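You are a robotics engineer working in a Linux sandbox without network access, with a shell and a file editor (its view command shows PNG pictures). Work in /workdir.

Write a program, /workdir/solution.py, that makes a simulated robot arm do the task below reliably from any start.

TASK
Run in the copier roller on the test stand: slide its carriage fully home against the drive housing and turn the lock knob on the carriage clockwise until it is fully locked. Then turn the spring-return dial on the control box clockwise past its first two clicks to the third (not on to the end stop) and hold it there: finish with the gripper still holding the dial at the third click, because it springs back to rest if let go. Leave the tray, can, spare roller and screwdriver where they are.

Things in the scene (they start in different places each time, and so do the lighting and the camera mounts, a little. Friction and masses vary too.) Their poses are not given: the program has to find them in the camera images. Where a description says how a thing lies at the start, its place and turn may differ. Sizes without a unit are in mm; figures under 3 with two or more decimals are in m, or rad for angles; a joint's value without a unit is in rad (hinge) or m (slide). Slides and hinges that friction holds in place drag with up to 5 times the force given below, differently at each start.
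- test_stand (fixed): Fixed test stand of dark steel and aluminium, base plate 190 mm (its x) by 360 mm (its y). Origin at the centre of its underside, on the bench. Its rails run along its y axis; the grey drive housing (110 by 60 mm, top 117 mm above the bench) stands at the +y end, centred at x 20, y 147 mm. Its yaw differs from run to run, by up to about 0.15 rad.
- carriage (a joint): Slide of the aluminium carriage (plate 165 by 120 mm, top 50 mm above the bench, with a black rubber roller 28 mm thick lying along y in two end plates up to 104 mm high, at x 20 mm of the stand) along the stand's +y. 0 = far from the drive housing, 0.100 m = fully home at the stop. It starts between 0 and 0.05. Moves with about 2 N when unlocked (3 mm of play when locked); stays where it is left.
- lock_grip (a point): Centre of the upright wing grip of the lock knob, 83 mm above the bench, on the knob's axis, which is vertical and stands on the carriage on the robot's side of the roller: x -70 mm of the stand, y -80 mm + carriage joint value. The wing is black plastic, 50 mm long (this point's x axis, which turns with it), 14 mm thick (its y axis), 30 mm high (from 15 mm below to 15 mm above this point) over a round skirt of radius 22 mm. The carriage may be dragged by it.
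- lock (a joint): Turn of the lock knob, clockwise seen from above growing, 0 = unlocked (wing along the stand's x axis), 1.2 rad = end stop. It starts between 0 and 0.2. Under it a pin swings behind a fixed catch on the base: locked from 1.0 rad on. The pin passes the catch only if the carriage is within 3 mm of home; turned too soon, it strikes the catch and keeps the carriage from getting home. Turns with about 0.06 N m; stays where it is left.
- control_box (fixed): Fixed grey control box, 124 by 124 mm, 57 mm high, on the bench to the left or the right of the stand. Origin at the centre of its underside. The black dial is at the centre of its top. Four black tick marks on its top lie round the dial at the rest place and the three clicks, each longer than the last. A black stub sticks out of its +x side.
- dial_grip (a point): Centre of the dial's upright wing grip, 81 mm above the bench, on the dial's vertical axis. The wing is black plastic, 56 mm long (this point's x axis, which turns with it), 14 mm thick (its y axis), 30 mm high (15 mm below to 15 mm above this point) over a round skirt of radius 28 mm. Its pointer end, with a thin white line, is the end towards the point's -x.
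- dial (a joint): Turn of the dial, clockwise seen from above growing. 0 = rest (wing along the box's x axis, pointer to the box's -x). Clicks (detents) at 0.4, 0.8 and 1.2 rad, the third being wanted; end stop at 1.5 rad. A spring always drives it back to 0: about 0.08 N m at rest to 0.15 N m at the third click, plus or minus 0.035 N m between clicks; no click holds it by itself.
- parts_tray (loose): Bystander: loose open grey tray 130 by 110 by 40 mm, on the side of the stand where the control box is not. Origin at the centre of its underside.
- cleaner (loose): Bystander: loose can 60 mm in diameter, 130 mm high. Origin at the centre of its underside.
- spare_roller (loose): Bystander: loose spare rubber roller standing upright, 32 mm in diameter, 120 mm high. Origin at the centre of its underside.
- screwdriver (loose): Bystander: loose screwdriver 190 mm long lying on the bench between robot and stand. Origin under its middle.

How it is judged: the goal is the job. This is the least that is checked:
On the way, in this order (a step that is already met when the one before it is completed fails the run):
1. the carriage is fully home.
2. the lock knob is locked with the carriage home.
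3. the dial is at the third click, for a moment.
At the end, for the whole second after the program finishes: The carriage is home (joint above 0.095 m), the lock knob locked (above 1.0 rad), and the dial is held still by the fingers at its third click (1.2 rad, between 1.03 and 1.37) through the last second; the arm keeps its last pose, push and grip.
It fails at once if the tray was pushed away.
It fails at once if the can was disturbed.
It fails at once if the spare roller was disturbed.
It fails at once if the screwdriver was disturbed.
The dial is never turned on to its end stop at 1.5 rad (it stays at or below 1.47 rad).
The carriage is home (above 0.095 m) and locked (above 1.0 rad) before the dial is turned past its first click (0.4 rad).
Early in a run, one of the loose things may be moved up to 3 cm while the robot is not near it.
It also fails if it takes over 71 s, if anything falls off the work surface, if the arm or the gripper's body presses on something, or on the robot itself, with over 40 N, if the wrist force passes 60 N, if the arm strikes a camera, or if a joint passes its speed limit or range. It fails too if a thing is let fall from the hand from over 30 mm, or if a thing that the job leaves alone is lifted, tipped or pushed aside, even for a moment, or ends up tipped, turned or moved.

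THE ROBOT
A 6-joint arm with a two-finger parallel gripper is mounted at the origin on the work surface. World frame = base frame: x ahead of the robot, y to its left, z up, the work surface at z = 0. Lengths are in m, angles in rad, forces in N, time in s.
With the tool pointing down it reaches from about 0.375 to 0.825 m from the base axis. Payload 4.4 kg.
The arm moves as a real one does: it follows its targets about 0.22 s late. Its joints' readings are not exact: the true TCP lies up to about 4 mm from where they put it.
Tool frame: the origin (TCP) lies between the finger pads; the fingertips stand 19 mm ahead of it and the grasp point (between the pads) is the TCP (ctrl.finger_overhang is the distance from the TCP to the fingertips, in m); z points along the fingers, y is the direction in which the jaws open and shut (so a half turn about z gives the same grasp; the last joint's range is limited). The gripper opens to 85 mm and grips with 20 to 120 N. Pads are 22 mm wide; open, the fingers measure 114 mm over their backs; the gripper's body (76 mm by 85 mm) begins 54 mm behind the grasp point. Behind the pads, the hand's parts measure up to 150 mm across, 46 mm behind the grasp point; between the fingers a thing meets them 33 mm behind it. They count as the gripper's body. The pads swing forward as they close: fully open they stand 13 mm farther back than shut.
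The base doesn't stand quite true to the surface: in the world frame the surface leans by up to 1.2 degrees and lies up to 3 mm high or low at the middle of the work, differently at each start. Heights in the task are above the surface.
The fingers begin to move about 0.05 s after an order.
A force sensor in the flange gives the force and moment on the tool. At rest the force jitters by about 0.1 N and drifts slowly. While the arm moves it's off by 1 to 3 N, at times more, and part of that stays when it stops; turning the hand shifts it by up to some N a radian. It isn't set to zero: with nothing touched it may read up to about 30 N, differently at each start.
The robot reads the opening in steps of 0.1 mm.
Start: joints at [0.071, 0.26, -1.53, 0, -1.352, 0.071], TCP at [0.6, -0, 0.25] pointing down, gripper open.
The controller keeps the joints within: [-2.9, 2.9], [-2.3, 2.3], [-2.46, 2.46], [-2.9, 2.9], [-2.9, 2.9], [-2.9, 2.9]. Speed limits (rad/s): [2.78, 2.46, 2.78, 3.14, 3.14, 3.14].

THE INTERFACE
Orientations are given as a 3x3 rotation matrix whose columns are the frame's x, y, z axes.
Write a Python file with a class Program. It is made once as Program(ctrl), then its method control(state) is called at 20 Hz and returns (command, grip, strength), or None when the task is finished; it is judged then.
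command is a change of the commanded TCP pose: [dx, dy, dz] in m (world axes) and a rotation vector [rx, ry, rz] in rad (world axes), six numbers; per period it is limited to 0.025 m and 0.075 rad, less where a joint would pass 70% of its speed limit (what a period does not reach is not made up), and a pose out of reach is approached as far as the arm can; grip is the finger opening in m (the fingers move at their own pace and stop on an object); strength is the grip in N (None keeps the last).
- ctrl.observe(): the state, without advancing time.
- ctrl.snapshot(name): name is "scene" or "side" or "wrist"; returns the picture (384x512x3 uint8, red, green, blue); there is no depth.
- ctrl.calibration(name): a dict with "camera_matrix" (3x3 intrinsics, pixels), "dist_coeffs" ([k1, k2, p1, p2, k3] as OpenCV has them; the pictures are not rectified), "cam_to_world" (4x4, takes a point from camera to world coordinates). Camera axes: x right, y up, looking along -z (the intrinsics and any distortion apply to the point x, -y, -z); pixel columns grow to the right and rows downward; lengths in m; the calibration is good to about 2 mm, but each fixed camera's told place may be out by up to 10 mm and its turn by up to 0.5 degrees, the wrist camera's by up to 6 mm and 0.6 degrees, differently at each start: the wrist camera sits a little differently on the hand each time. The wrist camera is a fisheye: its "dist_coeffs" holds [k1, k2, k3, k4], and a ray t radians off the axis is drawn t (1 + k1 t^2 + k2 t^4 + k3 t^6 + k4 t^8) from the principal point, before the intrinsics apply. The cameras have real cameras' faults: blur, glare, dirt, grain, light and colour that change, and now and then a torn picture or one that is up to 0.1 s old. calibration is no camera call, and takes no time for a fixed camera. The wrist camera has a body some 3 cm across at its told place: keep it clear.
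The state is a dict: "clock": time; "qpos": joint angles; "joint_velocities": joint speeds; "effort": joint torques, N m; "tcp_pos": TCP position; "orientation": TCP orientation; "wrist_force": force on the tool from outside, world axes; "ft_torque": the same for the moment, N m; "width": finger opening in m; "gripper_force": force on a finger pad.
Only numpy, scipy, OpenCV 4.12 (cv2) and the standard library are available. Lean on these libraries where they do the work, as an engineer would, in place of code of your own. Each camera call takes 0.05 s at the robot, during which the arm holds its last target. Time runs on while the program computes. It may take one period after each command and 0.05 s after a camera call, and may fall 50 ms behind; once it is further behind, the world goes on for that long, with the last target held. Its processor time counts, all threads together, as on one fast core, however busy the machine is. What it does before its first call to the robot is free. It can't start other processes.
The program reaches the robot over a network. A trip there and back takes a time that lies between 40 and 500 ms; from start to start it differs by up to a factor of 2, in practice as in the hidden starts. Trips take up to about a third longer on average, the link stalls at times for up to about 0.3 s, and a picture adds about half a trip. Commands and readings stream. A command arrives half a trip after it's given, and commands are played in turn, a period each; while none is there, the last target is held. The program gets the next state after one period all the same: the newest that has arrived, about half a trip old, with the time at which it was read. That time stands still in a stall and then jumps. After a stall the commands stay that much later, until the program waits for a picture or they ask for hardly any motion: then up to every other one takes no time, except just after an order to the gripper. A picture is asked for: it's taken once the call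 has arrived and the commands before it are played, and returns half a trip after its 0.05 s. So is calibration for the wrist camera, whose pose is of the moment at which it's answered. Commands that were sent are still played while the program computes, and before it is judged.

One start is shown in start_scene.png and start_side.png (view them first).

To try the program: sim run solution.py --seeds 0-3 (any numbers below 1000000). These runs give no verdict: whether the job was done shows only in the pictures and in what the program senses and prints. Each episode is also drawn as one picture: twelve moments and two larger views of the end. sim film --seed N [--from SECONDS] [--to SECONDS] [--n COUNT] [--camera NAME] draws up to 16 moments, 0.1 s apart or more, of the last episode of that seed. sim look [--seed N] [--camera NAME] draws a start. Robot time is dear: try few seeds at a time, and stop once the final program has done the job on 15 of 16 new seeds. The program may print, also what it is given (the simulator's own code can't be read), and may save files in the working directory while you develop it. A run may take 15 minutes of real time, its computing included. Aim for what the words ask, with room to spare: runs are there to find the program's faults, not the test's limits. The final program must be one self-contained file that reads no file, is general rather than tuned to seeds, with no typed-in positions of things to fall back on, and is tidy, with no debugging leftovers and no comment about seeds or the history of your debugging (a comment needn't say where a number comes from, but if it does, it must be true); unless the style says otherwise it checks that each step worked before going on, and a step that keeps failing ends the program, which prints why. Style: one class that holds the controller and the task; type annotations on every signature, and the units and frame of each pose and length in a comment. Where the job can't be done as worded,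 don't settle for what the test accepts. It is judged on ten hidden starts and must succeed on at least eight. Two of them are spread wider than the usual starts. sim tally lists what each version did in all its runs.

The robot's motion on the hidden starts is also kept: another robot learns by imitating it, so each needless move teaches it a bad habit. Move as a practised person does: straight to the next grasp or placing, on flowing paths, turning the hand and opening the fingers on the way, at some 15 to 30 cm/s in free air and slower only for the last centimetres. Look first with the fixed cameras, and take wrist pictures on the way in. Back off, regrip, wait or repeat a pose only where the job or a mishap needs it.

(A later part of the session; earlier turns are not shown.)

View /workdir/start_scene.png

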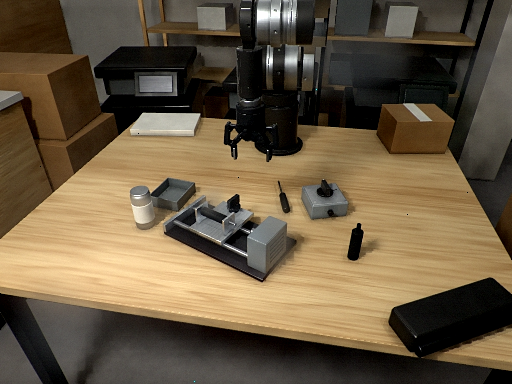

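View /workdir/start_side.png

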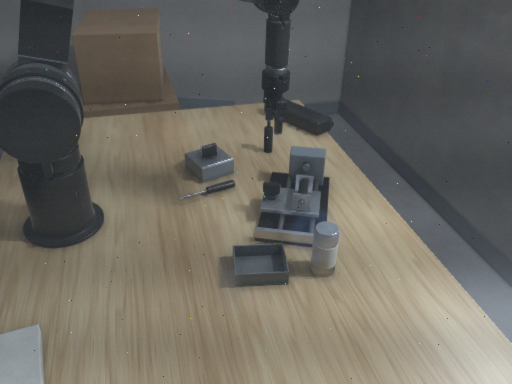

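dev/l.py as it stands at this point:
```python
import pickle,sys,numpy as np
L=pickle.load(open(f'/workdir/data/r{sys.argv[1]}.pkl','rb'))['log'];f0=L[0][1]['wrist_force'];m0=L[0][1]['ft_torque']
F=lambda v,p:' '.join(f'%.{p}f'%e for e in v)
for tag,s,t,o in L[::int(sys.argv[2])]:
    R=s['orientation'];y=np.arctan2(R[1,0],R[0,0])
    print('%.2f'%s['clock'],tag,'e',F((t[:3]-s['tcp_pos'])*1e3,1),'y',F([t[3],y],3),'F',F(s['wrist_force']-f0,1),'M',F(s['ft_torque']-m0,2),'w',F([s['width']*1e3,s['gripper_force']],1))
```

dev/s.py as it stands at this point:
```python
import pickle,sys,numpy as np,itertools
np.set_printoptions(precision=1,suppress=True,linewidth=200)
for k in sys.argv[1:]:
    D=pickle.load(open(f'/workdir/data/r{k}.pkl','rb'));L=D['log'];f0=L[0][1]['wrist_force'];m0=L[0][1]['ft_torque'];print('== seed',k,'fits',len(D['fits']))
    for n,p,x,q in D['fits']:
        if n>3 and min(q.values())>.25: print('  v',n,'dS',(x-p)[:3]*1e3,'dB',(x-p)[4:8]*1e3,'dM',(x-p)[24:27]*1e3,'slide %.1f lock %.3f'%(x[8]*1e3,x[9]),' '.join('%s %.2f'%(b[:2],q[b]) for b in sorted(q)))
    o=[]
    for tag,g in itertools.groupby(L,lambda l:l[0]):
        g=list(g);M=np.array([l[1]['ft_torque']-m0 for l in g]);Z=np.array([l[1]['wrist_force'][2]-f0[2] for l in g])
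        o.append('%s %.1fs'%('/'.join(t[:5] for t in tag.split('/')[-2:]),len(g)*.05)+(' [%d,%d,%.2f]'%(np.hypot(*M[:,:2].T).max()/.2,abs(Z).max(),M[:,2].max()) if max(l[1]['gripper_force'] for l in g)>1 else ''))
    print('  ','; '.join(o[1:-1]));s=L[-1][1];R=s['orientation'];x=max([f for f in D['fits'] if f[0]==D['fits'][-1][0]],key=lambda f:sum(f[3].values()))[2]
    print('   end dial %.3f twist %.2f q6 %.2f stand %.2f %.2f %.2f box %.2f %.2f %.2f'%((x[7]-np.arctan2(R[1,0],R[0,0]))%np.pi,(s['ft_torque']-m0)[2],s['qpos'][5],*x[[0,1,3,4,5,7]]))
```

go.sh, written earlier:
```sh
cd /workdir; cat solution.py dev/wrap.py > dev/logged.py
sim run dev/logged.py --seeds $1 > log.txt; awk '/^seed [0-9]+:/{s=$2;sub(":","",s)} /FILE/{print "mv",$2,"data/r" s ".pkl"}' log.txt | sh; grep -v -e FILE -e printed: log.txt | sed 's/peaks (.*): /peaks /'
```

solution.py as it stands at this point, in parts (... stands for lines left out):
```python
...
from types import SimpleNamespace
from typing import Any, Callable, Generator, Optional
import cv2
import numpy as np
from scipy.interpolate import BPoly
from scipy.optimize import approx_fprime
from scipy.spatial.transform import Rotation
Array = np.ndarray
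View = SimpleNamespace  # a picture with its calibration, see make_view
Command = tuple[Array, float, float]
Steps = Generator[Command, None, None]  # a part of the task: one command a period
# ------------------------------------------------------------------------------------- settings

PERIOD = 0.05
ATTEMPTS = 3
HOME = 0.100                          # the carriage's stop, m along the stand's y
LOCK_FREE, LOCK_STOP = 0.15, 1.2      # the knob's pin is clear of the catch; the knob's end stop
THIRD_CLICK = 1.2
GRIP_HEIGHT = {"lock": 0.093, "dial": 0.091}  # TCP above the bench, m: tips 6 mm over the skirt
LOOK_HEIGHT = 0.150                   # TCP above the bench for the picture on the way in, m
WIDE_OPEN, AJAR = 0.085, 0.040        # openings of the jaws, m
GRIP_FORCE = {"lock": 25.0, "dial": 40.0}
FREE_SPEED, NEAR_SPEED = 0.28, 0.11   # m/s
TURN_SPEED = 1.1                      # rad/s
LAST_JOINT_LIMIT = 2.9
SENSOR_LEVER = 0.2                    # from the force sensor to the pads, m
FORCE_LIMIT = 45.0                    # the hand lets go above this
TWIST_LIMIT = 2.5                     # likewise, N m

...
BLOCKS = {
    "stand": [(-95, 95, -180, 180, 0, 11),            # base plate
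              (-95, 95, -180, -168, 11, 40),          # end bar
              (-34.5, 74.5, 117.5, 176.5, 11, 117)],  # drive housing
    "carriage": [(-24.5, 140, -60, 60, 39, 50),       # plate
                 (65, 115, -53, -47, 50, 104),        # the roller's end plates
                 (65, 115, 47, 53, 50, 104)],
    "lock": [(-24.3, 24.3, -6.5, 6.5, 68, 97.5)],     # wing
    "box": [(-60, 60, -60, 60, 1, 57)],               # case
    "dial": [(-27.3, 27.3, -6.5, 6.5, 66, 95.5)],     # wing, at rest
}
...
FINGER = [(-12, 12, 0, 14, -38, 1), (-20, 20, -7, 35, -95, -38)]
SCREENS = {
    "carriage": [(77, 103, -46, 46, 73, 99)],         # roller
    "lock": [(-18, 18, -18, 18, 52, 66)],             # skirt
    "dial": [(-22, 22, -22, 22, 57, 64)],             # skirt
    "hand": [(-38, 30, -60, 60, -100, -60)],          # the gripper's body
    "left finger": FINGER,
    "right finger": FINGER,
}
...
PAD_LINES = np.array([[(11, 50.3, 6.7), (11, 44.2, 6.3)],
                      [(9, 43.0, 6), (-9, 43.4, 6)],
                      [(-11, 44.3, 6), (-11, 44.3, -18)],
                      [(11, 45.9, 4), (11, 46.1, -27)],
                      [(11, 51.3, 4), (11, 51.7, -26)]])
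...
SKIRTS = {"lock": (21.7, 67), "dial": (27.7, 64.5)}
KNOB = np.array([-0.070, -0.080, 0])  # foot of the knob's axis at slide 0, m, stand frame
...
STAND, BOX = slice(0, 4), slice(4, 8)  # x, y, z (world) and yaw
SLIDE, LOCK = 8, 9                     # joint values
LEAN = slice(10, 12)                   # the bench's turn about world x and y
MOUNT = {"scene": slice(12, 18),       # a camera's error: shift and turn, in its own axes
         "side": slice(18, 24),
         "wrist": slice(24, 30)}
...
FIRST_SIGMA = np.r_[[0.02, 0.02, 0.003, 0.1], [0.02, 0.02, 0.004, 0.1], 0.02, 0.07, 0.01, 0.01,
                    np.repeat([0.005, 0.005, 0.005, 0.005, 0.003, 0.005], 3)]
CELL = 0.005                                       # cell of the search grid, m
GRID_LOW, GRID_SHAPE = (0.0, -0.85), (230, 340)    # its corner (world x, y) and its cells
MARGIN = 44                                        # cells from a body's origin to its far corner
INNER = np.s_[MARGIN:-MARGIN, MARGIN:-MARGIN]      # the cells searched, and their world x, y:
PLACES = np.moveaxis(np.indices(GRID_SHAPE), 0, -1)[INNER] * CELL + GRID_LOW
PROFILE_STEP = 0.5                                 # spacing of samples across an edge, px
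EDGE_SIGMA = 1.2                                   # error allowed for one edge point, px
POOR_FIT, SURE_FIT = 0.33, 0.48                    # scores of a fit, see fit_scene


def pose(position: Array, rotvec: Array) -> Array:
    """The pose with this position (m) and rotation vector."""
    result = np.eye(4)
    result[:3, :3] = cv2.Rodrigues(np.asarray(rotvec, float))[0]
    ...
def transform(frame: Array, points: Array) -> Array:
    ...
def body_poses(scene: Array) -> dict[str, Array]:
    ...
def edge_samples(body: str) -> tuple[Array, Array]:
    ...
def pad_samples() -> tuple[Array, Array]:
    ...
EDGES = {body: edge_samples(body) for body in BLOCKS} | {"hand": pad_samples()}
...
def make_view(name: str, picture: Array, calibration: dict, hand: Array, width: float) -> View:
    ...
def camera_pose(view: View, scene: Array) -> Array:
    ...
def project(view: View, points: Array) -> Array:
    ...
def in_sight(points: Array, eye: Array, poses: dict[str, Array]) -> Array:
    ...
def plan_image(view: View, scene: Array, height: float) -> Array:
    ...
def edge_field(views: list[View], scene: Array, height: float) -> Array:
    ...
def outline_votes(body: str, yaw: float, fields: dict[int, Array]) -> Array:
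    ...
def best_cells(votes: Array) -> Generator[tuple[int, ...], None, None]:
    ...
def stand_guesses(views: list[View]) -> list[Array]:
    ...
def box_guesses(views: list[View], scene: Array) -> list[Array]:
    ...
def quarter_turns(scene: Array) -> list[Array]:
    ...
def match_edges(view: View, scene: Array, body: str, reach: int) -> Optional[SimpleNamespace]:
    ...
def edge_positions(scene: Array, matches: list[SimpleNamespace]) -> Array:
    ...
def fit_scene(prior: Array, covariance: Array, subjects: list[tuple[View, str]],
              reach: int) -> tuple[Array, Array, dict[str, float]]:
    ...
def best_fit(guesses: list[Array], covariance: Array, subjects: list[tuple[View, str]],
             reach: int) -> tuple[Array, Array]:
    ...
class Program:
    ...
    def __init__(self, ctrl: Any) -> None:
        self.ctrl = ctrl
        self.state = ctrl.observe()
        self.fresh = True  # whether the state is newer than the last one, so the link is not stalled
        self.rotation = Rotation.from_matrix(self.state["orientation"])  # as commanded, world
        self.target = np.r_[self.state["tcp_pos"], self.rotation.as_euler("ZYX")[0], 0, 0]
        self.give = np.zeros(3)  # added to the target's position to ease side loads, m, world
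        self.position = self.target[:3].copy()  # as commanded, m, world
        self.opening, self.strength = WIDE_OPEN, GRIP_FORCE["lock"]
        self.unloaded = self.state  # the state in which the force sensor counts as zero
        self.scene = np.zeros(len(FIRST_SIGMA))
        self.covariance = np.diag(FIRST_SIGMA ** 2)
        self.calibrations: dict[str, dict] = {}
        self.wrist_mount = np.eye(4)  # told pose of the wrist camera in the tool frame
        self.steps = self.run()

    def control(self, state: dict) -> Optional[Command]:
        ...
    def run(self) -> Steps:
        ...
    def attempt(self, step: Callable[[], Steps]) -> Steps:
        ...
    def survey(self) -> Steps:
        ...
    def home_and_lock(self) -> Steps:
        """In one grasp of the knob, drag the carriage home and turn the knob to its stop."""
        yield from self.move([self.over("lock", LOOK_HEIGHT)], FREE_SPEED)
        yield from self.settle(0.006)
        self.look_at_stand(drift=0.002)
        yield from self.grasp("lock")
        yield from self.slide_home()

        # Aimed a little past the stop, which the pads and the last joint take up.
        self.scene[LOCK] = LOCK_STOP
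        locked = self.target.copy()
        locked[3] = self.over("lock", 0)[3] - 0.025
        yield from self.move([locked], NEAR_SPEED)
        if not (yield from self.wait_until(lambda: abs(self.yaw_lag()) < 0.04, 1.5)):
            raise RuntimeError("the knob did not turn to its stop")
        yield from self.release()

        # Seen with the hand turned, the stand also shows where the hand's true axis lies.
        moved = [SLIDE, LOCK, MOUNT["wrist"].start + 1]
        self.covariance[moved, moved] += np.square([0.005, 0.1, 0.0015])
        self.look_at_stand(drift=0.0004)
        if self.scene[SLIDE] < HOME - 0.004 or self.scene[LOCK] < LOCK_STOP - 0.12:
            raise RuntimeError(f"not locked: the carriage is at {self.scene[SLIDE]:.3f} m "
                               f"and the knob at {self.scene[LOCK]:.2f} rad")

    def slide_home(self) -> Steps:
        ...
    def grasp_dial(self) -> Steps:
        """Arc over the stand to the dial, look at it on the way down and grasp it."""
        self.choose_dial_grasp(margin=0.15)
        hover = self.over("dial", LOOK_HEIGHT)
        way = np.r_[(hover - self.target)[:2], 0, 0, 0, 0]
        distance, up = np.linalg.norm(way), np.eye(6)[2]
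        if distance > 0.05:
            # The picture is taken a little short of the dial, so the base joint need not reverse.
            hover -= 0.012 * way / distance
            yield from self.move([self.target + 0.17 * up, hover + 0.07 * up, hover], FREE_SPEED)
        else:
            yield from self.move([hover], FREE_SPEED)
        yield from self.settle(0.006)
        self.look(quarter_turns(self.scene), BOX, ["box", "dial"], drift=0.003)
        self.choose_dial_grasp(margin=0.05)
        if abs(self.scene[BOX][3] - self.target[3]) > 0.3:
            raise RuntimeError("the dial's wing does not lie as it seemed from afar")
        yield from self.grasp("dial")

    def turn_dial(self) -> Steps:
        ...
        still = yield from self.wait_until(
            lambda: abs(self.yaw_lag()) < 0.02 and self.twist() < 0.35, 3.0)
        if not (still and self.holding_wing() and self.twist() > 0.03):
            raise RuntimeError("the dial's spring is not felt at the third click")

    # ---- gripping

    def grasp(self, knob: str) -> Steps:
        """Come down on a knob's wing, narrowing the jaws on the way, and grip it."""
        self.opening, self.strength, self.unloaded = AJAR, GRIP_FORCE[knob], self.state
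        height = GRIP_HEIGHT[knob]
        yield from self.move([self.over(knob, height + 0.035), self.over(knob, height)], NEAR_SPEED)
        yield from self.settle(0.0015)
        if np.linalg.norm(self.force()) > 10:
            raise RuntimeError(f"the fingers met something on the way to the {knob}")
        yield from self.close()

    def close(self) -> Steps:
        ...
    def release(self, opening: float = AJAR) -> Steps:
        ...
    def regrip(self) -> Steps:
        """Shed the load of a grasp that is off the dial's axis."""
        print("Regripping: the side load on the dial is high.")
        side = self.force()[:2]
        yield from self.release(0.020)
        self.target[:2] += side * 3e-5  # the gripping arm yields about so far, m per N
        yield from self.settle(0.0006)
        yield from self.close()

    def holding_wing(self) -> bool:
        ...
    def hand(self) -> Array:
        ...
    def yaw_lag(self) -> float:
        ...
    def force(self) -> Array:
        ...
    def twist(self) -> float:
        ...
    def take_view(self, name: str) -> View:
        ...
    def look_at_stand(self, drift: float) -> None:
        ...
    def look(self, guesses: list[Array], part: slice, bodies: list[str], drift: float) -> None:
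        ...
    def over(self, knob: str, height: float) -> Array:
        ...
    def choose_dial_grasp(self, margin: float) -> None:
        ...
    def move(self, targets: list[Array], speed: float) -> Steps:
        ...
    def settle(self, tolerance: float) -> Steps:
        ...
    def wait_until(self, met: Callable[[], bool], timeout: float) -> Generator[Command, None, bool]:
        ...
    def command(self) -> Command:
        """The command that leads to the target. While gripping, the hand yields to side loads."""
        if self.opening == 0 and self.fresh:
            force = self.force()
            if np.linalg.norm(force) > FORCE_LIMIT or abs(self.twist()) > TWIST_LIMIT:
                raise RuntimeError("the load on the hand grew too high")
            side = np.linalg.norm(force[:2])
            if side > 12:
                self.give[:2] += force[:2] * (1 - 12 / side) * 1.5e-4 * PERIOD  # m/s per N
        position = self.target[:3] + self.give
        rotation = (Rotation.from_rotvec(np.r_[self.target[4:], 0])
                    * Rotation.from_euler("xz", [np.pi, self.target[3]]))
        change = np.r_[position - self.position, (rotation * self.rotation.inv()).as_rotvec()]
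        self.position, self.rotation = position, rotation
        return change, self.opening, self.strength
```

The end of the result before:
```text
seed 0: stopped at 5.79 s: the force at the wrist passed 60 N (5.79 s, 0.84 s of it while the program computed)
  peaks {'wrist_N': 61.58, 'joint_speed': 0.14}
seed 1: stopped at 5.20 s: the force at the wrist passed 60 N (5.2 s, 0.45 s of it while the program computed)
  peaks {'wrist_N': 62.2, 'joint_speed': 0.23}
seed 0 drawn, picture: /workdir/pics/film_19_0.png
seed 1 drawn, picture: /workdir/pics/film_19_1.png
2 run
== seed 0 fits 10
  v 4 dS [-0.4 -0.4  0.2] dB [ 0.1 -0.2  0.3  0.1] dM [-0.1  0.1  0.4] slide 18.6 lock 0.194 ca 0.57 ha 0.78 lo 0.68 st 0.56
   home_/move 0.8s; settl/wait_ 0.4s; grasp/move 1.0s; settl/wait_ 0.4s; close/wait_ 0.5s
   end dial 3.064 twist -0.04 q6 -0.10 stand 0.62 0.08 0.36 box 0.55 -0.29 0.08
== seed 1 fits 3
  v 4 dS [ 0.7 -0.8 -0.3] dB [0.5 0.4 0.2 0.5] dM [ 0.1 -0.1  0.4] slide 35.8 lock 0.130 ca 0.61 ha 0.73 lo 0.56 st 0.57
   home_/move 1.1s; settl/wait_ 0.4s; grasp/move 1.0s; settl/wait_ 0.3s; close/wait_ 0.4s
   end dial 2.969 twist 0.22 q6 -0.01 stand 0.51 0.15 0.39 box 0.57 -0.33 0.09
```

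```bash
cd /workdir; python3 dev/l.py 0 1 | tail -22; python3 dev/l.py 1 1 | tail -14; python3 - <<'E'
import pickle,numpy as np
np.set_printoptions(precision=1,suppress=True,linewidth=200)
for k in(0,1):
  for n,p,x,q in pickle.load(open(f'data/r{k}.pkl','rb'))['fits']: print(n,x[:12]*1e3,x[24:]*1e3,{b:round(float(q[b]),2) for b in q})
E
```

View /workdir/pics/film_19_0.png

```text
4.53 attempt/home_and_lock/grasp/settle/wait_until e 0.6 0.3 -5.1 y 0.161 0.161 F -1.3 0.3 0.4 M -0.03 0.01 -0.02 w 40.0 0.0
4.58 attempt/home_and_lock/grasp/settle/wait_until e 0.5 0.3 -3.3 y 0.161 0.161 F -1.3 0.4 -0.6 M -0.02 0.02 -0.01 w 40.0 0.0
4.63 attempt/home_and_lock/grasp/settle/wait_until e 0.3 0.3 -2.0 y 0.161 0.161 F -1.8 0.5 -0.1 M -0.02 0.04 0.01 w 40.0 0.0
4.68 attempt/home_and_lock/grasp/settle/wait_until e 0.1 0.3 -1.5 y 0.161 0.161 F -2.0 0.1 0.1 M -0.01 0.02 -0.01 w 40.0 0.0
4.73 attempt/home_and_lock/grasp/close/wait_until e -0.2 0.2 -1.4 y 0.161 0.161 F -1.5 0.3 0.2 M -0.01 0.01 -0.01 w 40.0 0.0
4.74 attempt/home_and_lock/grasp/close/wait_until e -0.2 0.2 -1.4 y 0.161 0.161 F -1.7 0.3 0.2 M -0.02 0.01 -0.01 w 40.0 0.0
4.79 attempt/home_and_lock/grasp/close/wait_until e -0.4 0.2 -1.4 y 0.161 0.161 F -1.8 0.2 -0.1 M -0.01 0.02 -0.00 w 40.0 0.0
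4.87 attempt/home_and_lock/grasp/close/wait_until e -0.6 0.2 -1.4 y 0.161 0.161 F -1.8 0.1 -0.0 M -0.02 0.02 -0.00 w 40.0 0.0
4.93 attempt/home_and_lock/grasp/close/wait_until e -0.7 0.2 -1.3 y 0.161 0.161 F -1.6 0.5 -0.2 M -0.02 0.04 -0.01 w 40.0 0.0
4.98 attempt/home_and_lock/grasp/close/wait_until e -0.7 0.2 -1.3 y 0.161 0.161 F -1.7 0.3 -0.5 M -0.02 0.03 -0.01 w 34.1 0.0
5.03 attempt/home_and_lock/grasp/close/wait_until e -0.6 0.2 -1.2 y 0.161 0.161 F -1.9 0.3 -0.4 M -0.03 0.03 -0.01 w 28.0 0.0
5.08 attempt/home_and_lock/grasp/close/wait_until e -0.6 0.2 -1.2 y 0.161 0.161 F -1.6 0.1 -0.3 M -0.01 0.02 -0.00 w 20.4 0.0
5.11 attempt/home_and_lock/grasp/close/wait_until e -0.6 0.2 -1.2 y 0.161 0.161 F -1.9 0.1 -0.1 M -0.02 0.02 -0.01 w 15.4 0.0
5.17 attempt/home_and_lock/slide_home/move e -0.6 0.4 -1.2 y 0.161 0.161 F -3.9 -3.8 8.9 M -0.61 0.44 -0.02 w 13.5 31.1
5.21 attempt/home_and_lock/slide_home/move e -0.8 0.8 -1.2 y 0.161 0.161 F -3.8 -3.8 9.0 M -0.68 0.43 -0.04 w 13.5 31.1
5.24 attempt/home_and_lock/slide_home/move e -1.2 1.9 -1.2 y 0.162 0.161 F -3.8 -3.7 9.2 M -0.69 0.42 -0.03 w 13.5 31.1
5.32 attempt/home_and_lock/slide_home/move e -1.9 3.9 -1.2 y 0.163 0.161 F -3.9 -3.8 9.2 M -0.68 0.43 -0.03 w 13.5 31.1
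5.38 attempt/home_and_lock/slide_home/move e -3.0 6.8 -1.1 y 0.165 0.161 F -3.6 -3.6 9.3 M -0.67 0.42 -0.03 w 13.5 31.1
5.42 attempt/home_and_lock/slide_home/move e -4.5 10.7 -1.1 y 0.167 0.161 F -3.7 -3.8 9.2 M -0.68 0.43 -0.03 w 13.5 31.1
5.47 attempt/home_and_lock/slide_home/move e -6.2 15.2 -1.0 y 0.170 0.161 F -3.8 -3.7 9.2 M -0.68 0.43 -0.03 w 13.5 31.1
5.53 attempt/home_and_lock/slide_home/move e -8.0 20.1 -1.0 y 0.173 0.161 F -3.8 -3.9 9.1 M -0.67 0.42 -0.02 w 13.5 31.1
5.58 attempt/home_and_lock/slide_home/move e -9.8 25.0 -0.9 y 0.176 0.161 F -3.7 -3.6 8.9 M -0.67 0.43 -0.04 w 13.5 31.1
4.25 attempt/home_and_lock/grasp/close/wait_until e 0.0 -0.2 -1.3 y 0.259 0.258 F 0.7 0.9 -0.2 M -0.03 -0.02 0.00 w 40.0 0.0
4.27 attempt/home_and_lock/grasp/close/wait_until e -0.1 -0.2 -1.3 y 0.259 0.258 F 0.8 1.1 0.2 M -0.03 -0.02 0.01 w 40.0 0.0
4.35 attempt/home_and_lock/grasp/close/wait_until e -0.4 -0.3 -1.2 y 0.259 0.258 F 0.1 1.6 0.1 M -0.03 -0.02 0.01 w 40.0 0.0
4.39 attempt/home_and_lock/grasp/close/wait_until e -0.5 -0.3 -1.2 y 0.259 0.258 F 0.1 1.4 -0.3 M -0.02 -0.00 0.01 w 40.0 0.0
4.45 attempt/home_and_lock/grasp/close/wait_until e -0.6 -0.4 -1.1 y 0.259 0.258 F 0.1 1.1 -0.4 M -0.04 -0.00 -0.00 w 34.1 0.0
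4.50 attempt/home_and_lock/grasp/close/wait_until e -0.5 -0.3 -1.1 y 0.259 0.258 F 0.4 1.1 -0.1 M -0.04 -0.02 -0.01 w 26.7 0.0
4.55 attempt/home_and_lock/grasp/close/wait_until e -0.5 -0.3 -1.0 y 0.259 0.258 F 0.3 1.2 -0.5 M -0.02 -0.00 0.00 w 19.3 0.0
4.60 attempt/home_and_lock/slide_home/move e -0.5 -0.2 -1.1 y 0.259 0.259 F -1.3 -4.5 9.9 M -1.16 0.40 0.23 w 13.6 30.6
4.64 attempt/home_and_lock/slide_home/move e -0.7 0.2 -1.1 y 0.259 0.259 F -1.7 -4.3 10.6 M -1.04 0.38 0.20 w 13.6 30.6
4.70 attempt/home_and_lock/slide_home/move e -1.1 1.3 -1.0 y 0.259 0.259 F -1.9 -4.2 10.7 M -1.03 0.36 0.21 w 13.6 30.6
4.75 attempt/home_and_lock/slide_home/move e -1.9 3.2 -1.0 y 0.259 0.259 F -1.7 -3.9 10.7 M -1.04 0.36 0.21 w 13.6 30.6
4.80 attempt/home_and_lock/slide_home/move e -3.1 6.1 -1.0 y 0.259 0.259 F -1.6 -3.9 10.8 M -1.04 0.34 0.21 w 13.6 30.6
4.85 attempt/home_and_lock/slide_home/move e -4.6 9.8 -1.0 y 0.259 0.259 F -1.6 -4.0 10.7 M -1.05 0.36 0.20 w 13.6 30.6
4.91 attempt/home_and_lock/slide_home/move e -6.4 14.2 -0.9 y 0.259 0.259 F -1.8 -4.1 10.7 M -1.04 0.36 0.22 w 13.6 30.6
3 [621.2  82.    2.8 356.2   0.    0.    0.    0.   18.6 193.7  11.7   1.8] [-2.3  5.4  0.4 -1.6 -0.6 -5.7] {'carriage': 0.55, 'hand': 0.8, 'lock': 0.66, 'stand': 0.61}
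3 [ 621.1   81.9    3.4  358.   489.6  353.4   -2.8 -125.9   18.6  193.9   12.     3.3] [-2.6  5.4  0.6 -1.8 -2.  -4.1] {'box': 0.39, 'dial': 0.18}
3 [ 621.1   81.9    3.4  357.8  488.9  352.8   -3.7 1446.    18.6  193.9   12.4    3.6] [-2.6  5.4  0.6 -1.6 -2.2 -4.3] {'box': 0.39, 'dial': 0.16}
3 [ 621.4   82.     2.9  355.1  554.6 -292.2   -3.9   82.8   18.6  194.5   11.7    3. ] [-2.   5.4  0.4 -1.7  0.6 -8. ] {'box': 0.48, 'dial': 0.55}
3 [  621.2    82.      2.9   355.7   554.3  -291.6    -4.3 -1487.5    18.6   194.2    11.      2.4] [-2.1  5.5  0.4 -2.1  0.  -6.9] {'box': 0.48, 'dial': 0.35}
3 [621.3  82.    3.  356.2 798.5  29.4  -2.8 346.3  18.6 193.7  11.7   1.5] [-2.3  5.4  0.5 -1.4 -0.4 -5.7] {'box': 0.19, 'dial': 0.1}
3 [  621.3    82.      2.9   356.1   798.1    28.8    -1.1 -1232.2    18.6   193.7    11.8     1.5] [-2.3  5.4  0.5 -1.4 -0.3 -5.8] {'box': 0.19, 'dial': 0.13}
3 [621.1  81.9   2.4 356.3 753.2 144.2  10.1 360.5  18.7 193.6  11.6   2.5] [-2.4  5.5  0.3 -2.  -1.2 -5.5] {'box': 0.17, 'dial': 0.15}
3 [  621.     81.9     2.4   356.2   752.1   146.     11.4 -1212.4    18.6   193.6    11.4     2.4] [-2.4  5.5  0.3 -2.3 -1.1 -5.7] {'box': 0.17, 'dial': 0.16}
4 [ 621.    81.6    3.1  355.5  554.7 -292.4   -3.6   83.    18.6  194.4   12.2    3.6] [-2.1  5.5  0.8 -1.8 -0.  -7.8] {'carriage': 0.57, 'hand': 0.78, 'lock': 0.68, 'stand': 0.56}
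3 [513.5 146.6  -1.5 388.7   0.    0.    0.    0.   35.8 135.4   5.   11.5] [ 3.5  3.9  1.3  1.4 -1.5 -2.4] {'lock': 0.51, 'hand': 0.75, 'stand': 0.56, 'carriage': 0.56}
3 [ 514.2  147.3   -0.6  386.4  567.8 -329.8   -3.9   86.2   35.7  135.3    5.5   13.2] [ 4.3  3.9  1.1  0.9  2.5 -6.1] {'box': 0.52, 'dial': 0.51}
4 [ 514.9  146.5   -0.9  388.4  568.4 -329.4   -3.7   86.7   35.8  129.8    4.1   12.7] [ 4.5  3.9  1.5  1.8  3.6 -5.6] {'lock': 0.56, 'hand': 0.73, 'stand': 0.57, 'carriage': 0.61}
```

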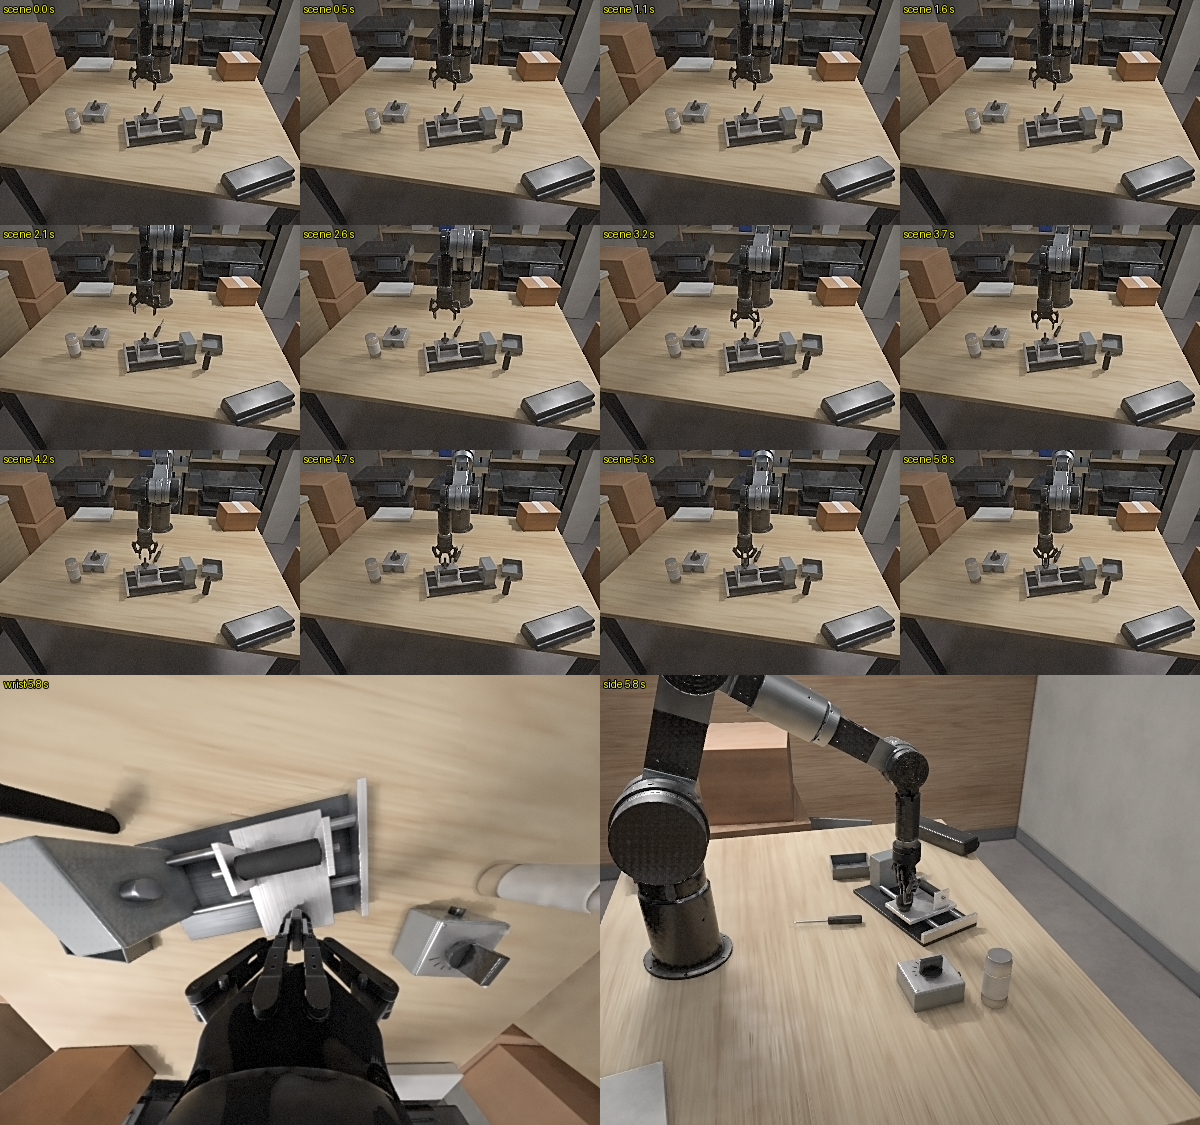

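```bash
cd /workdir; python3 - <<'E'
s=open('solution.py').read()
def rep(a,b):
    global s
    assert s.count(a)==1,a
    s=s.replace(a,b)
rep('0.33, 0.48 ','0.33, 0.45 ')
rep('''GRIP_HEIGHT = {"lock": 0.093, "dial": 0.091}  # TCP above the bench, m: tips 6 mm over the skirt''','''GRIP_HEIGHT = {"lock": 0.096, "dial": 0.091}  # TCP above the bench, m: the tips clear the skirt''')
rep('''GRIP_FORCE = {"lock": 25.0, "dial": 40.0}
''','''SNUG = 0.0146                         # an opening that guides a wing without squeezing it, m
GRIP_FORCE = 35.0
''')
rep('self.opening, self.strength = WIDE_OPEN, GRIP_FORCE["lock"]','self.opening = WIDE_OPEN')
rep('self.opening, self.strength, self.unloaded = AJAR, GRIP_FORCE[knob], self.state','self.opening, self.unloaded = AJAR, self.state')
rep('self.opening, self.strength\n','self.opening, GRIP_FORCE\n')
rep('''{knob}")
        yield from self.close()
''','''{knob}")
''')
rep('''    def grasp(self, knob: str) -> Steps:
        """Come down on a knob's wing, narrowing the jaws on the way, and grip it."""''','''    def straddle(self, knob: str) -> Steps:
        """Come down with a pad on each side of a knob's wing, narrowing the jaws on the way."""''')
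rep('''        yield from self.grasp("lock")
''','''        yield from self.straddle("lock")
        # The joints stick and start unevenly, which in a tight grip would load the knob heavily.
        self.opening = SNUG
        yield from self.wait_until(lambda: self.state["width"] < AJAR - 0.003, 1.5)
''')
rep('''        yield from self.grasp("dial")
''','''        yield from self.straddle("dial")
        yield from self.close()
''')
rep('self.over("lock", 0)[3] - 0.025','self.over("lock", 0)[3] - 0.05')
rep('if self.opening == 0 and','if self.opening <= SNUG and')
rep('''            side = np.linalg.norm(force[:2])
            if side > 12:
                self.give[:2] += force[:2] * (1 - 12 / side) * 1.5e-4 * PERIOD  # m/s per N
''','''            swing = np.cross([0, 0, 1], self.position) / np.linalg.norm(self.position[:2])
            excess = force @ swing - np.clip(force @ swing, -12, 12)
            self.give += swing * excess * 1.5e-4 * PERIOD  # m/s per N
''')
rep('While gripping, the hand yields to side loads.','On a knob, the base joint yields to side loads.')
open('solution.py','w').write(s)
E
sed -i 's/%10==0/%4==0/' dev/wrap.py; sed -i "s/,tag,'e'/,tag[-16:],'e'/" dev/l.py; sh dev/go.sh 0-1; python3 dev/s.py 0 1; python3 dev/l.py 0 3 | tail -n +17
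```

```text
seed 0: ran (21.92 s, 0.53 s of it while the program computed)
  peaks {'wrist_N': 43.11, 'joint_speed': 0.39}
    Regripping: the side load on the dial is high.
    Done: carriage home and locked, dial held at its third click.
seed 1: ran (15.99 s, 0.49 s of it while the program computed)
  peaks {'wrist_N': 55.82, 'joint_speed': 0.35}
    Regripping: the side load on the dial is high.
    Giving up: the load on the hand grew too high.
seed 0 drawn, picture: /workdir/pics/film_21_0.png
seed 1 drawn, picture: /workdir/pics/film_21_1.png
2 run
== seed 0 fits 7
  v 4 dS [-0.4 -0.4  0.1] dB [ 0.1 -0.2  0.3  0.2] dM [-0.1  0.1  0.3] slide 18.6 lock 0.195 ca 0.58 ha 0.78 lo 0.69 st 0.55
  v 5 dS [-1.9 -1.2 -0.3] dB [-1.1 -1.   0.2  2.2] dM [-0.6 -0.  -0.5] slide 98.1 lock 1.204 ca 0.50 lo 0.48 st 0.53
  v 6 dS [ 0.  -0.1  0. ] dB [-3.  -0.6 -3.7  2.3] dM [ 0.1  0.1 -0. ] slide 98.1 lock 1.204 bo 0.46 di 0.61
   home_/move 0.8s; settl/wait_ 0.4s; strad/move 0.9s; settl/wait_ 0.4s; home_/wait_ 0.2s; slide/move 1.2s [5,5,0.03]; home_/slide 1.4s [8,13,-0.07]; home_/move 1.4s [22,8,0.32]; home_/wait_ 0.3s [26,2,0.36]; relea/wait_ 0.3s [33,1,0.55]; grasp/move 2.0s; settl/wait_ 0.5s; strad/move 1.0s; settl/wait_ 0.6s; close/wait_ 0.5s; turn_ 1.9s [31,19,1.03]; relea/wait_ 0.3s [36,20,1.10]; settl/wait_ 1.0s; close/wait_ 0.5s [11,5,0.55]; turn_ 1.8s [10,10,1.14]; turn_/wait_ 0.8s [9,9,1.13]
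   end dial 1.197 twist 0.35 q6 0.68 stand 0.62 0.08 0.36 box 0.55 -0.29 0.09
== seed 1 fits 5
  v 4 dS [ 0.7 -0.8 -0.3] dB [0.5 0.4 0.2 0.5] dM [ 0.1 -0.1  0.4] slide 35.8 lock 0.130 ca 0.61 ha 0.74 lo 0.56 st 0.57
  v 5 dS [-1.9 -1.4 -0.3] dB [-1.6 -0.9  0.5  1.8] dM [-0.5 -0.4 -0.6] slide 99.2 lock 1.213 ca 0.48 lo 0.44 st 0.52
  v 6 dS [ 0. -0.  0.] dB [-0.9  0.3 -0.9  1.3] dM [ 0.  0. -0.] slide 99.2 lock 1.213 bo 0.49 di 0.61
   home_/move 1.1s; settl/wait_ 0.4s; strad/move 0.9s; settl/wait_ 0.3s; home_/wait_ 0.2s; slide/move 1.0s [8,8,0.12]; home_/slide 1.4s [11,6,0.16]; home_/move 1.5s [35,5,0.47]; home_/wait_ 0.3s [37,9,0.47]; relea/wait_ 0.2s [32,9,0.58]; grasp/move 2.4s; settl/wait_ 0.4s; strad/move 1.0s; settl/wait_ 0.4s; close/wait_ 0.4s; relea/wait_ 0.3s [44,32,0.01]; close/wait_ 0.2s; relea/wait_ 0.2s [42,31,-0.10]
   end dial 3.141 twist 0.02 q6 -0.55 stand 0.51 0.15 0.39 box 0.57 -0.33 0.09
4.22 ettle/wait_until e 1.2 0.3 -2.5 y 0.160 0.160 F -0.6 0.4 0.0 M -0.02 -0.01 -0.03 w 40.0 0.0
4.37 _lock/wait_until e 0.1 0.2 -0.9 y 0.160 0.160 F -1.9 0.1 -1.0 M -0.04 0.03 -0.00 w 40.0 0.0
4.52 _lock/wait_until e -0.5 0.2 -0.9 y 0.160 0.160 F -1.6 0.0 -0.3 M -0.03 0.04 -0.02 w 40.0 0.0
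4.67 /slide_home/move e -1.3 1.8 -0.8 y 0.161 0.160 F -1.8 0.2 -0.4 M -0.02 0.03 -0.01 w 18.0 0.0
4.78 /slide_home/move e -4.6 10.6 -0.7 y 0.167 0.160 F -1.8 0.1 -0.3 M -0.02 0.03 -0.00 w 14.6 0.0
4.97 /slide_home/move e -9.1 25.0 0.1 y 0.175 0.160 F -1.6 -0.1 -0.5 M -0.07 -0.01 -0.00 w 14.6 0.1
5.10 /slide_home/move e -13.2 39.1 1.7 y 0.184 0.160 F 0.5 -5.1 4.4 M -0.95 -0.43 0.03 w 14.6 2.4
5.23 /slide_home/move e -15.4 46.5 3.2 y 0.194 0.164 F 0.8 -5.2 4.3 M -0.94 -0.31 -0.04 w 14.6 2.5
5.42 /slide_home/move e -14.7 44.9 3.1 y 0.202 0.173 F -0.2 -5.0 -5.4 M -0.91 -0.27 -0.04 w 14.6 2.5
5.57 /slide_home/move e -11.5 36.7 3.0 y 0.205 0.182 F 0.1 -5.5 -5.3 M -0.90 -0.28 -0.06 w 14.6 2.5
5.72 _lock/slide_home e -6.3 22.9 2.8 y 0.206 0.191 F 0.5 -5.4 -5.7 M -0.90 -0.17 -0.07 w 14.6 2.5
5.88 _lock/slide_home e -1.8 10.4 2.1 y 0.206 0.200 F -2.3 -5.5 -9.3 M -0.99 0.27 -0.10 w 14.6 4.3
6.02 _lock/slide_home e 0.2 4.8 1.5 y 0.206 0.204 F -3.1 -4.2 -13.2 M -0.93 0.31 -0.13 w 14.6 5.9
6.16 _lock/slide_home e 0.6 3.6 1.6 y 0.206 0.205 F -3.6 -4.9 -7.0 M -1.01 0.42 -0.16 w 14.6 6.6
6.32 _lock/slide_home e 0.7 3.2 1.6 y 0.206 0.205 F -4.8 -6.0 -3.8 M -1.12 0.70 -0.16 w 14.6 6.7
6.46 _lock/slide_home e 0.8 3.0 1.6 y 0.206 0.204 F -3.9 -5.6 -5.2 M -1.07 0.52 -0.15 w 14.6 6.6
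6.62 _lock/slide_home e 1.0 2.6 1.6 y 0.206 0.205 F -3.7 -5.4 -5.4 M -1.02 0.44 -0.14 w 14.6 6.5
6.76 _lock/slide_home e 1.0 2.5 1.6 y 0.206 0.205 F -3.5 -4.9 -5.7 M -1.00 0.39 -0.14 w 14.6 6.5
6.92 _lock/slide_home e 1.1 2.4 1.6 y 0.206 0.205 F -2.8 -6.6 -6.3 M -1.33 0.19 -0.16 w 14.6 6.6
7.07 _lock/slide_home e 1.0 2.6 1.6 y 0.206 0.204 F -1.4 -8.9 -7.1 M -1.73 -0.08 -0.13 w 14.6 6.7
7.21 me_and_lock/move e 1.2 2.0 1.5 y 0.188 0.204 F -0.4 -11.0 -7.0 M -2.16 -0.23 -0.16 w 14.6 7.0
7.37 me_and_lock/move e 1.3 1.9 1.5 y 0.090 0.204 F 1.0 -13.6 -7.6 M -2.63 -0.45 -0.14 w 14.6 7.6
7.47 me_and_lock/move e 1.3 1.9 1.5 y -0.069 0.203 F 1.7 -14.0 -8.1 M -2.64 -0.50 -0.15 w 14.6 7.5
7.67 me_and_lock/move e 1.1 1.8 1.5 y -0.234 0.164 F 2.1 -6.7 -7.9 M -1.31 -0.63 -0.05 w 14.6 3.8
7.81 me_and_lock/move e 0.7 1.8 1.4 y -0.399 0.080 F 4.0 -16.8 -1.6 M -3.13 -0.82 0.24 w 14.6 10.3
7.97 me_and_lock/move e 0.7 1.8 1.4 y -0.564 -0.078 F 4.6 -20.7 -1.4 M -3.77 -0.88 0.27 w 14.6 10.6
8.12 me_and_lock/move e 0.7 1.8 1.4 y -0.728 -0.237 F 3.9 -22.2 -0.9 M -4.08 -0.63 0.29 w 14.6 10.4
8.28 me_and_lock/move e 0.8 1.8 1.4 y -0.854 -0.400 F 3.9 -23.3 -1.0 M -4.16 -0.32 0.30 w 14.6 10.1
8.41 me_and_lock/move e 0.8 1.8 1.5 y -0.893 -0.546 F 3.6 -25.1 -1.6 M -4.36 -0.20 0.31 w 14.6 9.8
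8.52 _lock/wait_until e 0.8 1.9 1.5 y -0.894 -0.662 F 3.5 -27.4 -2.0 M -4.69 -0.16 0.32 w 14.6 9.7
8.72 _lock/wait_until e 0.8 1.9 1.5 y -0.894 -0.824 F 4.3 -31.3 -1.5 M -5.25 -0.08 0.34 w 14.6 9.5
8.84 lease/wait_until e 0.0 0.0 0.0 y -0.894 -0.867 F 2.4 -34.5 -1.1 M -5.86 0.21 0.47 w 14.6 10.9
9.01 lease/wait_until e 0.0 0.1 0.0 y -0.894 -0.887 F 1.3 -39.6 -0.1 M -6.69 0.42 0.55 w 14.6 12.7
9.44 /grasp_dial/move e 0.2 -0.2 1.5 y -0.894 -0.894 F 3.7 -3.0 -0.1 M 0.01 0.01 0.08 w 40.0 0.0
9.62 /grasp_dial/move e -0.0 -1.7 17.6 y -0.890 -0.894 F 4.2 -3.4 -0.4 M -0.02 -0.00 0.07 w 40.0 0.0
9.78 /grasp_dial/move e 0.2 -14.5 51.6 y -0.855 -0.894 F 4.0 -3.6 -0.4 M -0.02 0.01 0.07 w 40.0 0.0
9.93 /grasp_dial/move e 0.8 -43.1 78.5 y -0.777 -0.895 F 5.0 -3.0 -0.4 M -0.00 -0.08 0.07 w 40.0 0.0
10.06 /grasp_dial/move e 7.5 -77.6 84.5 y -0.676 -0.881 F 4.3 -1.5 -1.5 M 0.04 -0.02 0.06 w 40.0 0.0
10.22 /grasp_dial/move e 4.4 -103.1 58.6 y -0.567 -0.832 F 2.8 -1.2 -0.3 M 0.04 0.00 0.07 w 40.0 0.0
10.38 /grasp_dial/move e 2.0 -116.8 32.7 y -0.455 -0.756 F 3.7 -1.4 -0.6 M 0.06 0.01 0.07 w 40.0 0.0
10.48 /grasp_dial/move e 1.9 -132.7 17.9 y -0.342 -0.689 F 3.4 -1.4 0.5 M 0.03 0.04 0.07 w 40.0 0.0
10.66 /grasp_dial/move e 1.8 -128.5 -0.1 y -0.230 -0.567 F 3.9 -2.1 0.1 M -0.01 0.00 0.06 w 40.0 0.0
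10.82 /grasp_dial/move e 0.7 -123.8 -17.8 y -0.120 -0.445 F 1.8 -1.6 0.0 M 0.01 0.04 0.05 w 40.0 0.0
10.95 /grasp_dial/move e 0.4 -128.3 -32.9 y -0.014 -0.352 F 3.1 -0.8 -0.1 M 0.00 -0.00 0.04 w 40.0 0.0
11.08 /grasp_dial/move e 0.6 -121.9 -50.4 y 0.067 -0.253 F 1.3 -0.7 -1.1 M -0.00 0.03 0.03 w 40.0 0.0
11.24 /grasp_dial/move e 2.3 -87.7 -57.1 y 0.085 -0.142 F 0.1 0.3 -0.2 M -0.04 0.03 0.03 w 40.0 0.0
11.41 ettle/wait_until e 1.0 -48.1 -45.0 y 0.085 -0.032 F 0.3 -0.6 -1.1 M -0.02 0.02 0.00 w 40.0 0.0
11.55 ettle/wait_until e 0.2 -20.7 -27.2 y 0.085 0.035 F -0.9 -0.3 -0.5 M -0.07 0.03 0.00 w 40.0 0.0
11.72 ettle/wait_until e 1.7 -7.7 -6.8 y 0.085 0.072 F -0.4 -0.2 -0.0 M -0.04 -0.02 -0.03 w 40.0 0.0
11.87 al/straddle/move e 0.7 -4.1 -3.3 y 0.085 0.083 F -1.4 0.5 -1.0 M -0.01 0.02 -0.00 w 40.0 0.0
12.34 al/straddle/move e -0.7 -1.8 -4.3 y 0.085 0.085 F -1.2 1.0 0.4 M 0.01 0.02 -0.00 w 40.0 0.0
12.46 al/straddle/move e -1.5 -5.8 -15.4 y 0.086 0.085 F -1.4 0.8 0.1 M 0.01 0.02 -0.00 w 40.0 0.0
12.64 al/straddle/move e -2.7 -9.1 -31.0 y 0.087 0.085 F -1.0 0.9 0.5 M 0.02 0.01 -0.00 w 40.0 0.0
12.78 al/straddle/move e -4.2 -9.0 -44.6 y 0.087 0.086 F -0.6 1.1 0.5 M 0.03 -0.02 -0.01 w 40.0 0.0
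12.93 al/straddle/move e -5.7 -4.9 -48.1 y 0.087 0.086 F -0.9 0.2 0.5 M -0.00 0.01 -0.02 w 40.0 0.0
13.08 al/straddle/move e -4.6 -1.3 -36.1 y 0.087 0.086 F 0.0 0.5 1.0 M 0.00 -0.01 -0.01 w 40.0 0.0
13.23 ettle/wait_until e -0.7 -0.7 -17.6 y 0.087 0.087 F -1.0 0.3 -0.3 M -0.01 0.01 0.00 w 40.0 0.0
13.39 ettle/wait_until e 0.5 -0.5 -5.1 y 0.087 0.087 F -0.8 0.2 -0.1 M -0.01 0.01 -0.00 w 40.0 0.0
13.53 ettle/wait_until e -0.0 -0.2 -1.7 y 0.087 0.088 F -1.4 0.9 0.3 M 0.00 0.02 0.01 w 40.0 0.0
13.65 ettle/wait_until e -0.6 0.1 -1.4 y 0.087 0.088 F -1.0 -0.1 -0.3 M -0.04 0.00 -0.00 w 40.0 0.0
13.84 close/wait_until e -0.6 0.2 -1.2 y 0.087 0.088 F -0.8 0.0 -0.1 M -0.02 0.02 -0.01 w 40.0 0.0
13.97 close/wait_until e -0.5 0.2 -1.1 y 0.087 0.088 F -1.2 0.2 0.2 M -0.01 0.02 -0.00 w 39.4 0.0
14.14 close/wait_until e -0.5 0.2 -1.1 y 0.087 0.088 F -1.0 0.4 -0.1 M 0.01 0.02 -0.01 w 14.3 0.1
14.28 turn_dial e -0.5 0.2 -1.1 y 0.066 0.088 F -3.0 5.0 9.9 M 0.94 0.37 0.09 w 13.5 39.7
14.43 turn_dial e -0.5 0.2 -1.1 y 0.034 0.088 F -2.9 4.9 9.8 M 0.96 0.35 0.07 w 13.5 39.7
14.57 turn_dial e -0.5 0.2 -1.1 y -0.008 0.085 F -2.9 4.9 9.9 M 0.97 0.37 0.21 w 13.5 39.8
14.72 turn_dial e -0.5 0.2 -1.1 y -0.058 0.067 F -3.2 6.0 9.9 M 1.17 0.42 0.41 w 13.5 40.1
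14.88 turn_dial e -0.5 0.1 -1.1 y -0.112 0.035 F -2.6 7.4 10.7 M 1.52 0.42 0.63 w 13.5 41.3
15.04 turn_dial e -0.5 0.1 -1.1 y -0.166 -0.007 F -3.5 10.3 12.3 M 2.04 0.49 0.77 w 13.5 43.2
15.17 turn_dial e -0.5 0.1 -1.1 y -0.220 -0.044 F -3.6 12.6 13.2 M 2.47 0.51 0.87 w 13.5 44.8
15.31 turn_dial e -0.5 0.1 -1.1 y -0.274 -0.092 F -2.3 15.2 14.0 M 3.04 0.45 0.95 w 13.5 46.5
15.48 turn_dial e -0.5 0.0 -1.1 y -0.328 -0.154 F -2.7 19.6 16.0 M 3.86 0.42 1.00 w 13.5 47.4
15.62 turn_dial e -0.5 -0.0 -1.1 y -0.382 -0.205 F 0.3 23.2 16.5 M 4.52 0.27 0.98 w 13.5 47.6
15.78 turn_dial e -0.5 -0.0 -1.1 y -0.436 -0.262 F 0.1 26.8 16.9 M 5.22 0.17 1.01 w 13.5 47.8
15.93 turn_dial e -0.5 -0.1 -1.1 y -0.490 -0.316 F 1.3 30.6 18.0 M 5.89 -0.00 1.01 w 13.5 48.3
16.09 lease/wait_until e 0.0 0.0 0.0 y -0.526 -0.373 F 2.4 33.6 19.2 M 6.54 -0.19 1.07 w 13.5 49.1
16.22 lease/wait_until e -0.0 -0.0 0.0 y -0.526 -0.418 F 3.3 35.5 20.3 M 7.04 -0.36 1.09 w 13.5 49.7
16.39 ettle/wait_until e 0.1 1.2 0.1 y -0.526 -0.484 F 2.8 -0.4 0.0 M 0.06 -0.05 0.03 w 19.5 0.0
16.54 ettle/wait_until e 0.1 1.2 0.1 y -0.526 -0.513 F 3.0 -0.9 -0.3 M 0.01 -0.03 0.04 w 20.0 0.0
16.68 ettle/wait_until e 0.1 1.2 0.1 y -0.526 -0.522 F 2.3 -0.7 -0.5 M 0.01 0.00 0.05 w 20.0 0.0
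16.82 ettle/wait_until e 0.1 1.2 0.1 y -0.526 -0.526 F 2.6 -0.8 -0.5 M 0.01 0.00 0.06 w 20.0 0.0
16.98 ettle/wait_until e 0.1 1.2 0.1 y -0.526 -0.527 F 2.6 -1.2 -0.5 M -0.00 0.00 0.03 w 20.0 0.0
17.12 ettle/wait_until e 0.1 1.2 0.1 y -0.526 -0.528 F 2.8 -1.1 -0.3 M 0.00 0.00 0.05 w 20.0 0.0
17.26 ettle/wait_until e 0.1 1.2 0.1 y -0.526 -0.528 F 2.7 -1.1 -0.3 M -0.01 0.01 0.04 w 20.0 0.0
17.44 close/wait_until e -0.2 0.6 0.1 y -0.526 -0.527 F 2.4 -2.1 -0.5 M -0.04 0.01 0.04 w 20.0 0.0
17.57 close/wait_until e -0.5 0.1 0.1 y -0.526 -0.526 F 2.1 -2.0 -1.4 M -0.03 0.03 0.04 w 20.0 0.0
17.69 close/wait_until e -0.3 0.6 -0.0 y -0.526 -0.525 F -1.1 2.9 5.6 M 0.95 0.46 0.55 w 16.1 32.7
17.88 turn_dial e -0.3 0.5 -0.0 y -0.562 -0.525 F -2.4 1.3 5.6 M 0.57 0.68 0.34 w 15.8 30.6
18.04 turn_dial e -0.3 0.5 -0.0 y -0.616 -0.525 F -0.3 1.1 5.1 M 0.51 0.35 0.29 w 15.7 30.5
18.14 turn_dial e -0.4 0.5 -0.0 y -0.670 -0.527 F -0.2 1.3 5.5 M 0.55 0.33 0.30 w 15.7 30.9
18.32 turn_dial e -0.4 0.5 -0.1 y -0.724 -0.564 F 0.6 1.6 8.1 M 0.80 0.34 0.66 w 15.7 42.9
18.48 turn_dial e -0.4 0.5 -0.1 y -0.778 -0.611 F 1.7 4.5 9.6 M 1.21 0.21 0.91 w 15.7 50.5
18.62 turn_dial e -0.4 0.5 -0.1 y -0.832 -0.662 F 1.6 7.1 9.0 M 1.61 0.07 0.99 w 15.7 52.7
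18.78 turn_dial e -0.4 0.4 -0.1 y -0.886 -0.710 F 2.6 6.0 9.9 M 1.49 0.06 0.94 w 15.7 51.0
18.94 turn_dial e -0.5 0.3 -0.1 y -0.940 -0.763 F 1.4 1.7 9.3 M 0.88 0.38 0.98 w 15.7 52.0
19.07 turn_dial e -0.5 0.3 -0.1 y -0.994 -0.807 F 2.0 2.9 9.7 M 1.19 0.17 1.01 w 15.7 53.1
19.20 turn_dial e -0.5 0.3 -0.1 y -1.047 -0.855 F 3.4 5.3 10.2 M 1.54 -0.08 1.05 w 15.7 54.1
19.37 turn_dial e -0.5 0.2 -0.1 y -1.089 -0.915 F 5.0 5.9 9.1 M 1.88 -0.40 1.11 w 15.7 55.3
19.53 turn_dial e -0.6 0.1 -0.1 y -1.110 -0.974 F 5.3 3.0 10.1 M 1.23 -0.24 1.13 w 15.7 55.9
19.69 _dial/wait_until e -0.7 0.1 -0.1 y -1.113 -1.030 F 5.7 1.4 9.7 M 1.15 -0.39 1.10 w 15.7 55.3
19.81 _dial/wait_until e -0.7 0.0 -0.1 y -1.113 -1.063 F 7.4 2.3 8.3 M 1.29 -0.66 0.98 w 15.7 51.8
19.99 _dial/wait_until e -0.7 0.0 -0.1 y -1.113 -1.097 F 9.8 3.1 7.1 M 1.38 -1.06 0.67 w 15.7 42.2
20.14 _dial/wait_until e -0.7 0.0 -0.1 y -1.113 -1.107 F 10.5 3.1 5.1 M 1.33 -1.26 0.44 w 15.7 34.5
20.28 _dial/wait_until e -0.7 0.1 -0.1 y -1.113 -1.109 F 12.6 0.3 3.1 M 0.89 -1.66 0.38 w 15.5 31.2
20.41  e -0.7 0.1 -0.1 y -1.113 -1.110 F 13.6 -0.6 2.9 M 0.66 -1.88 0.35 w 15.4 31.1
```

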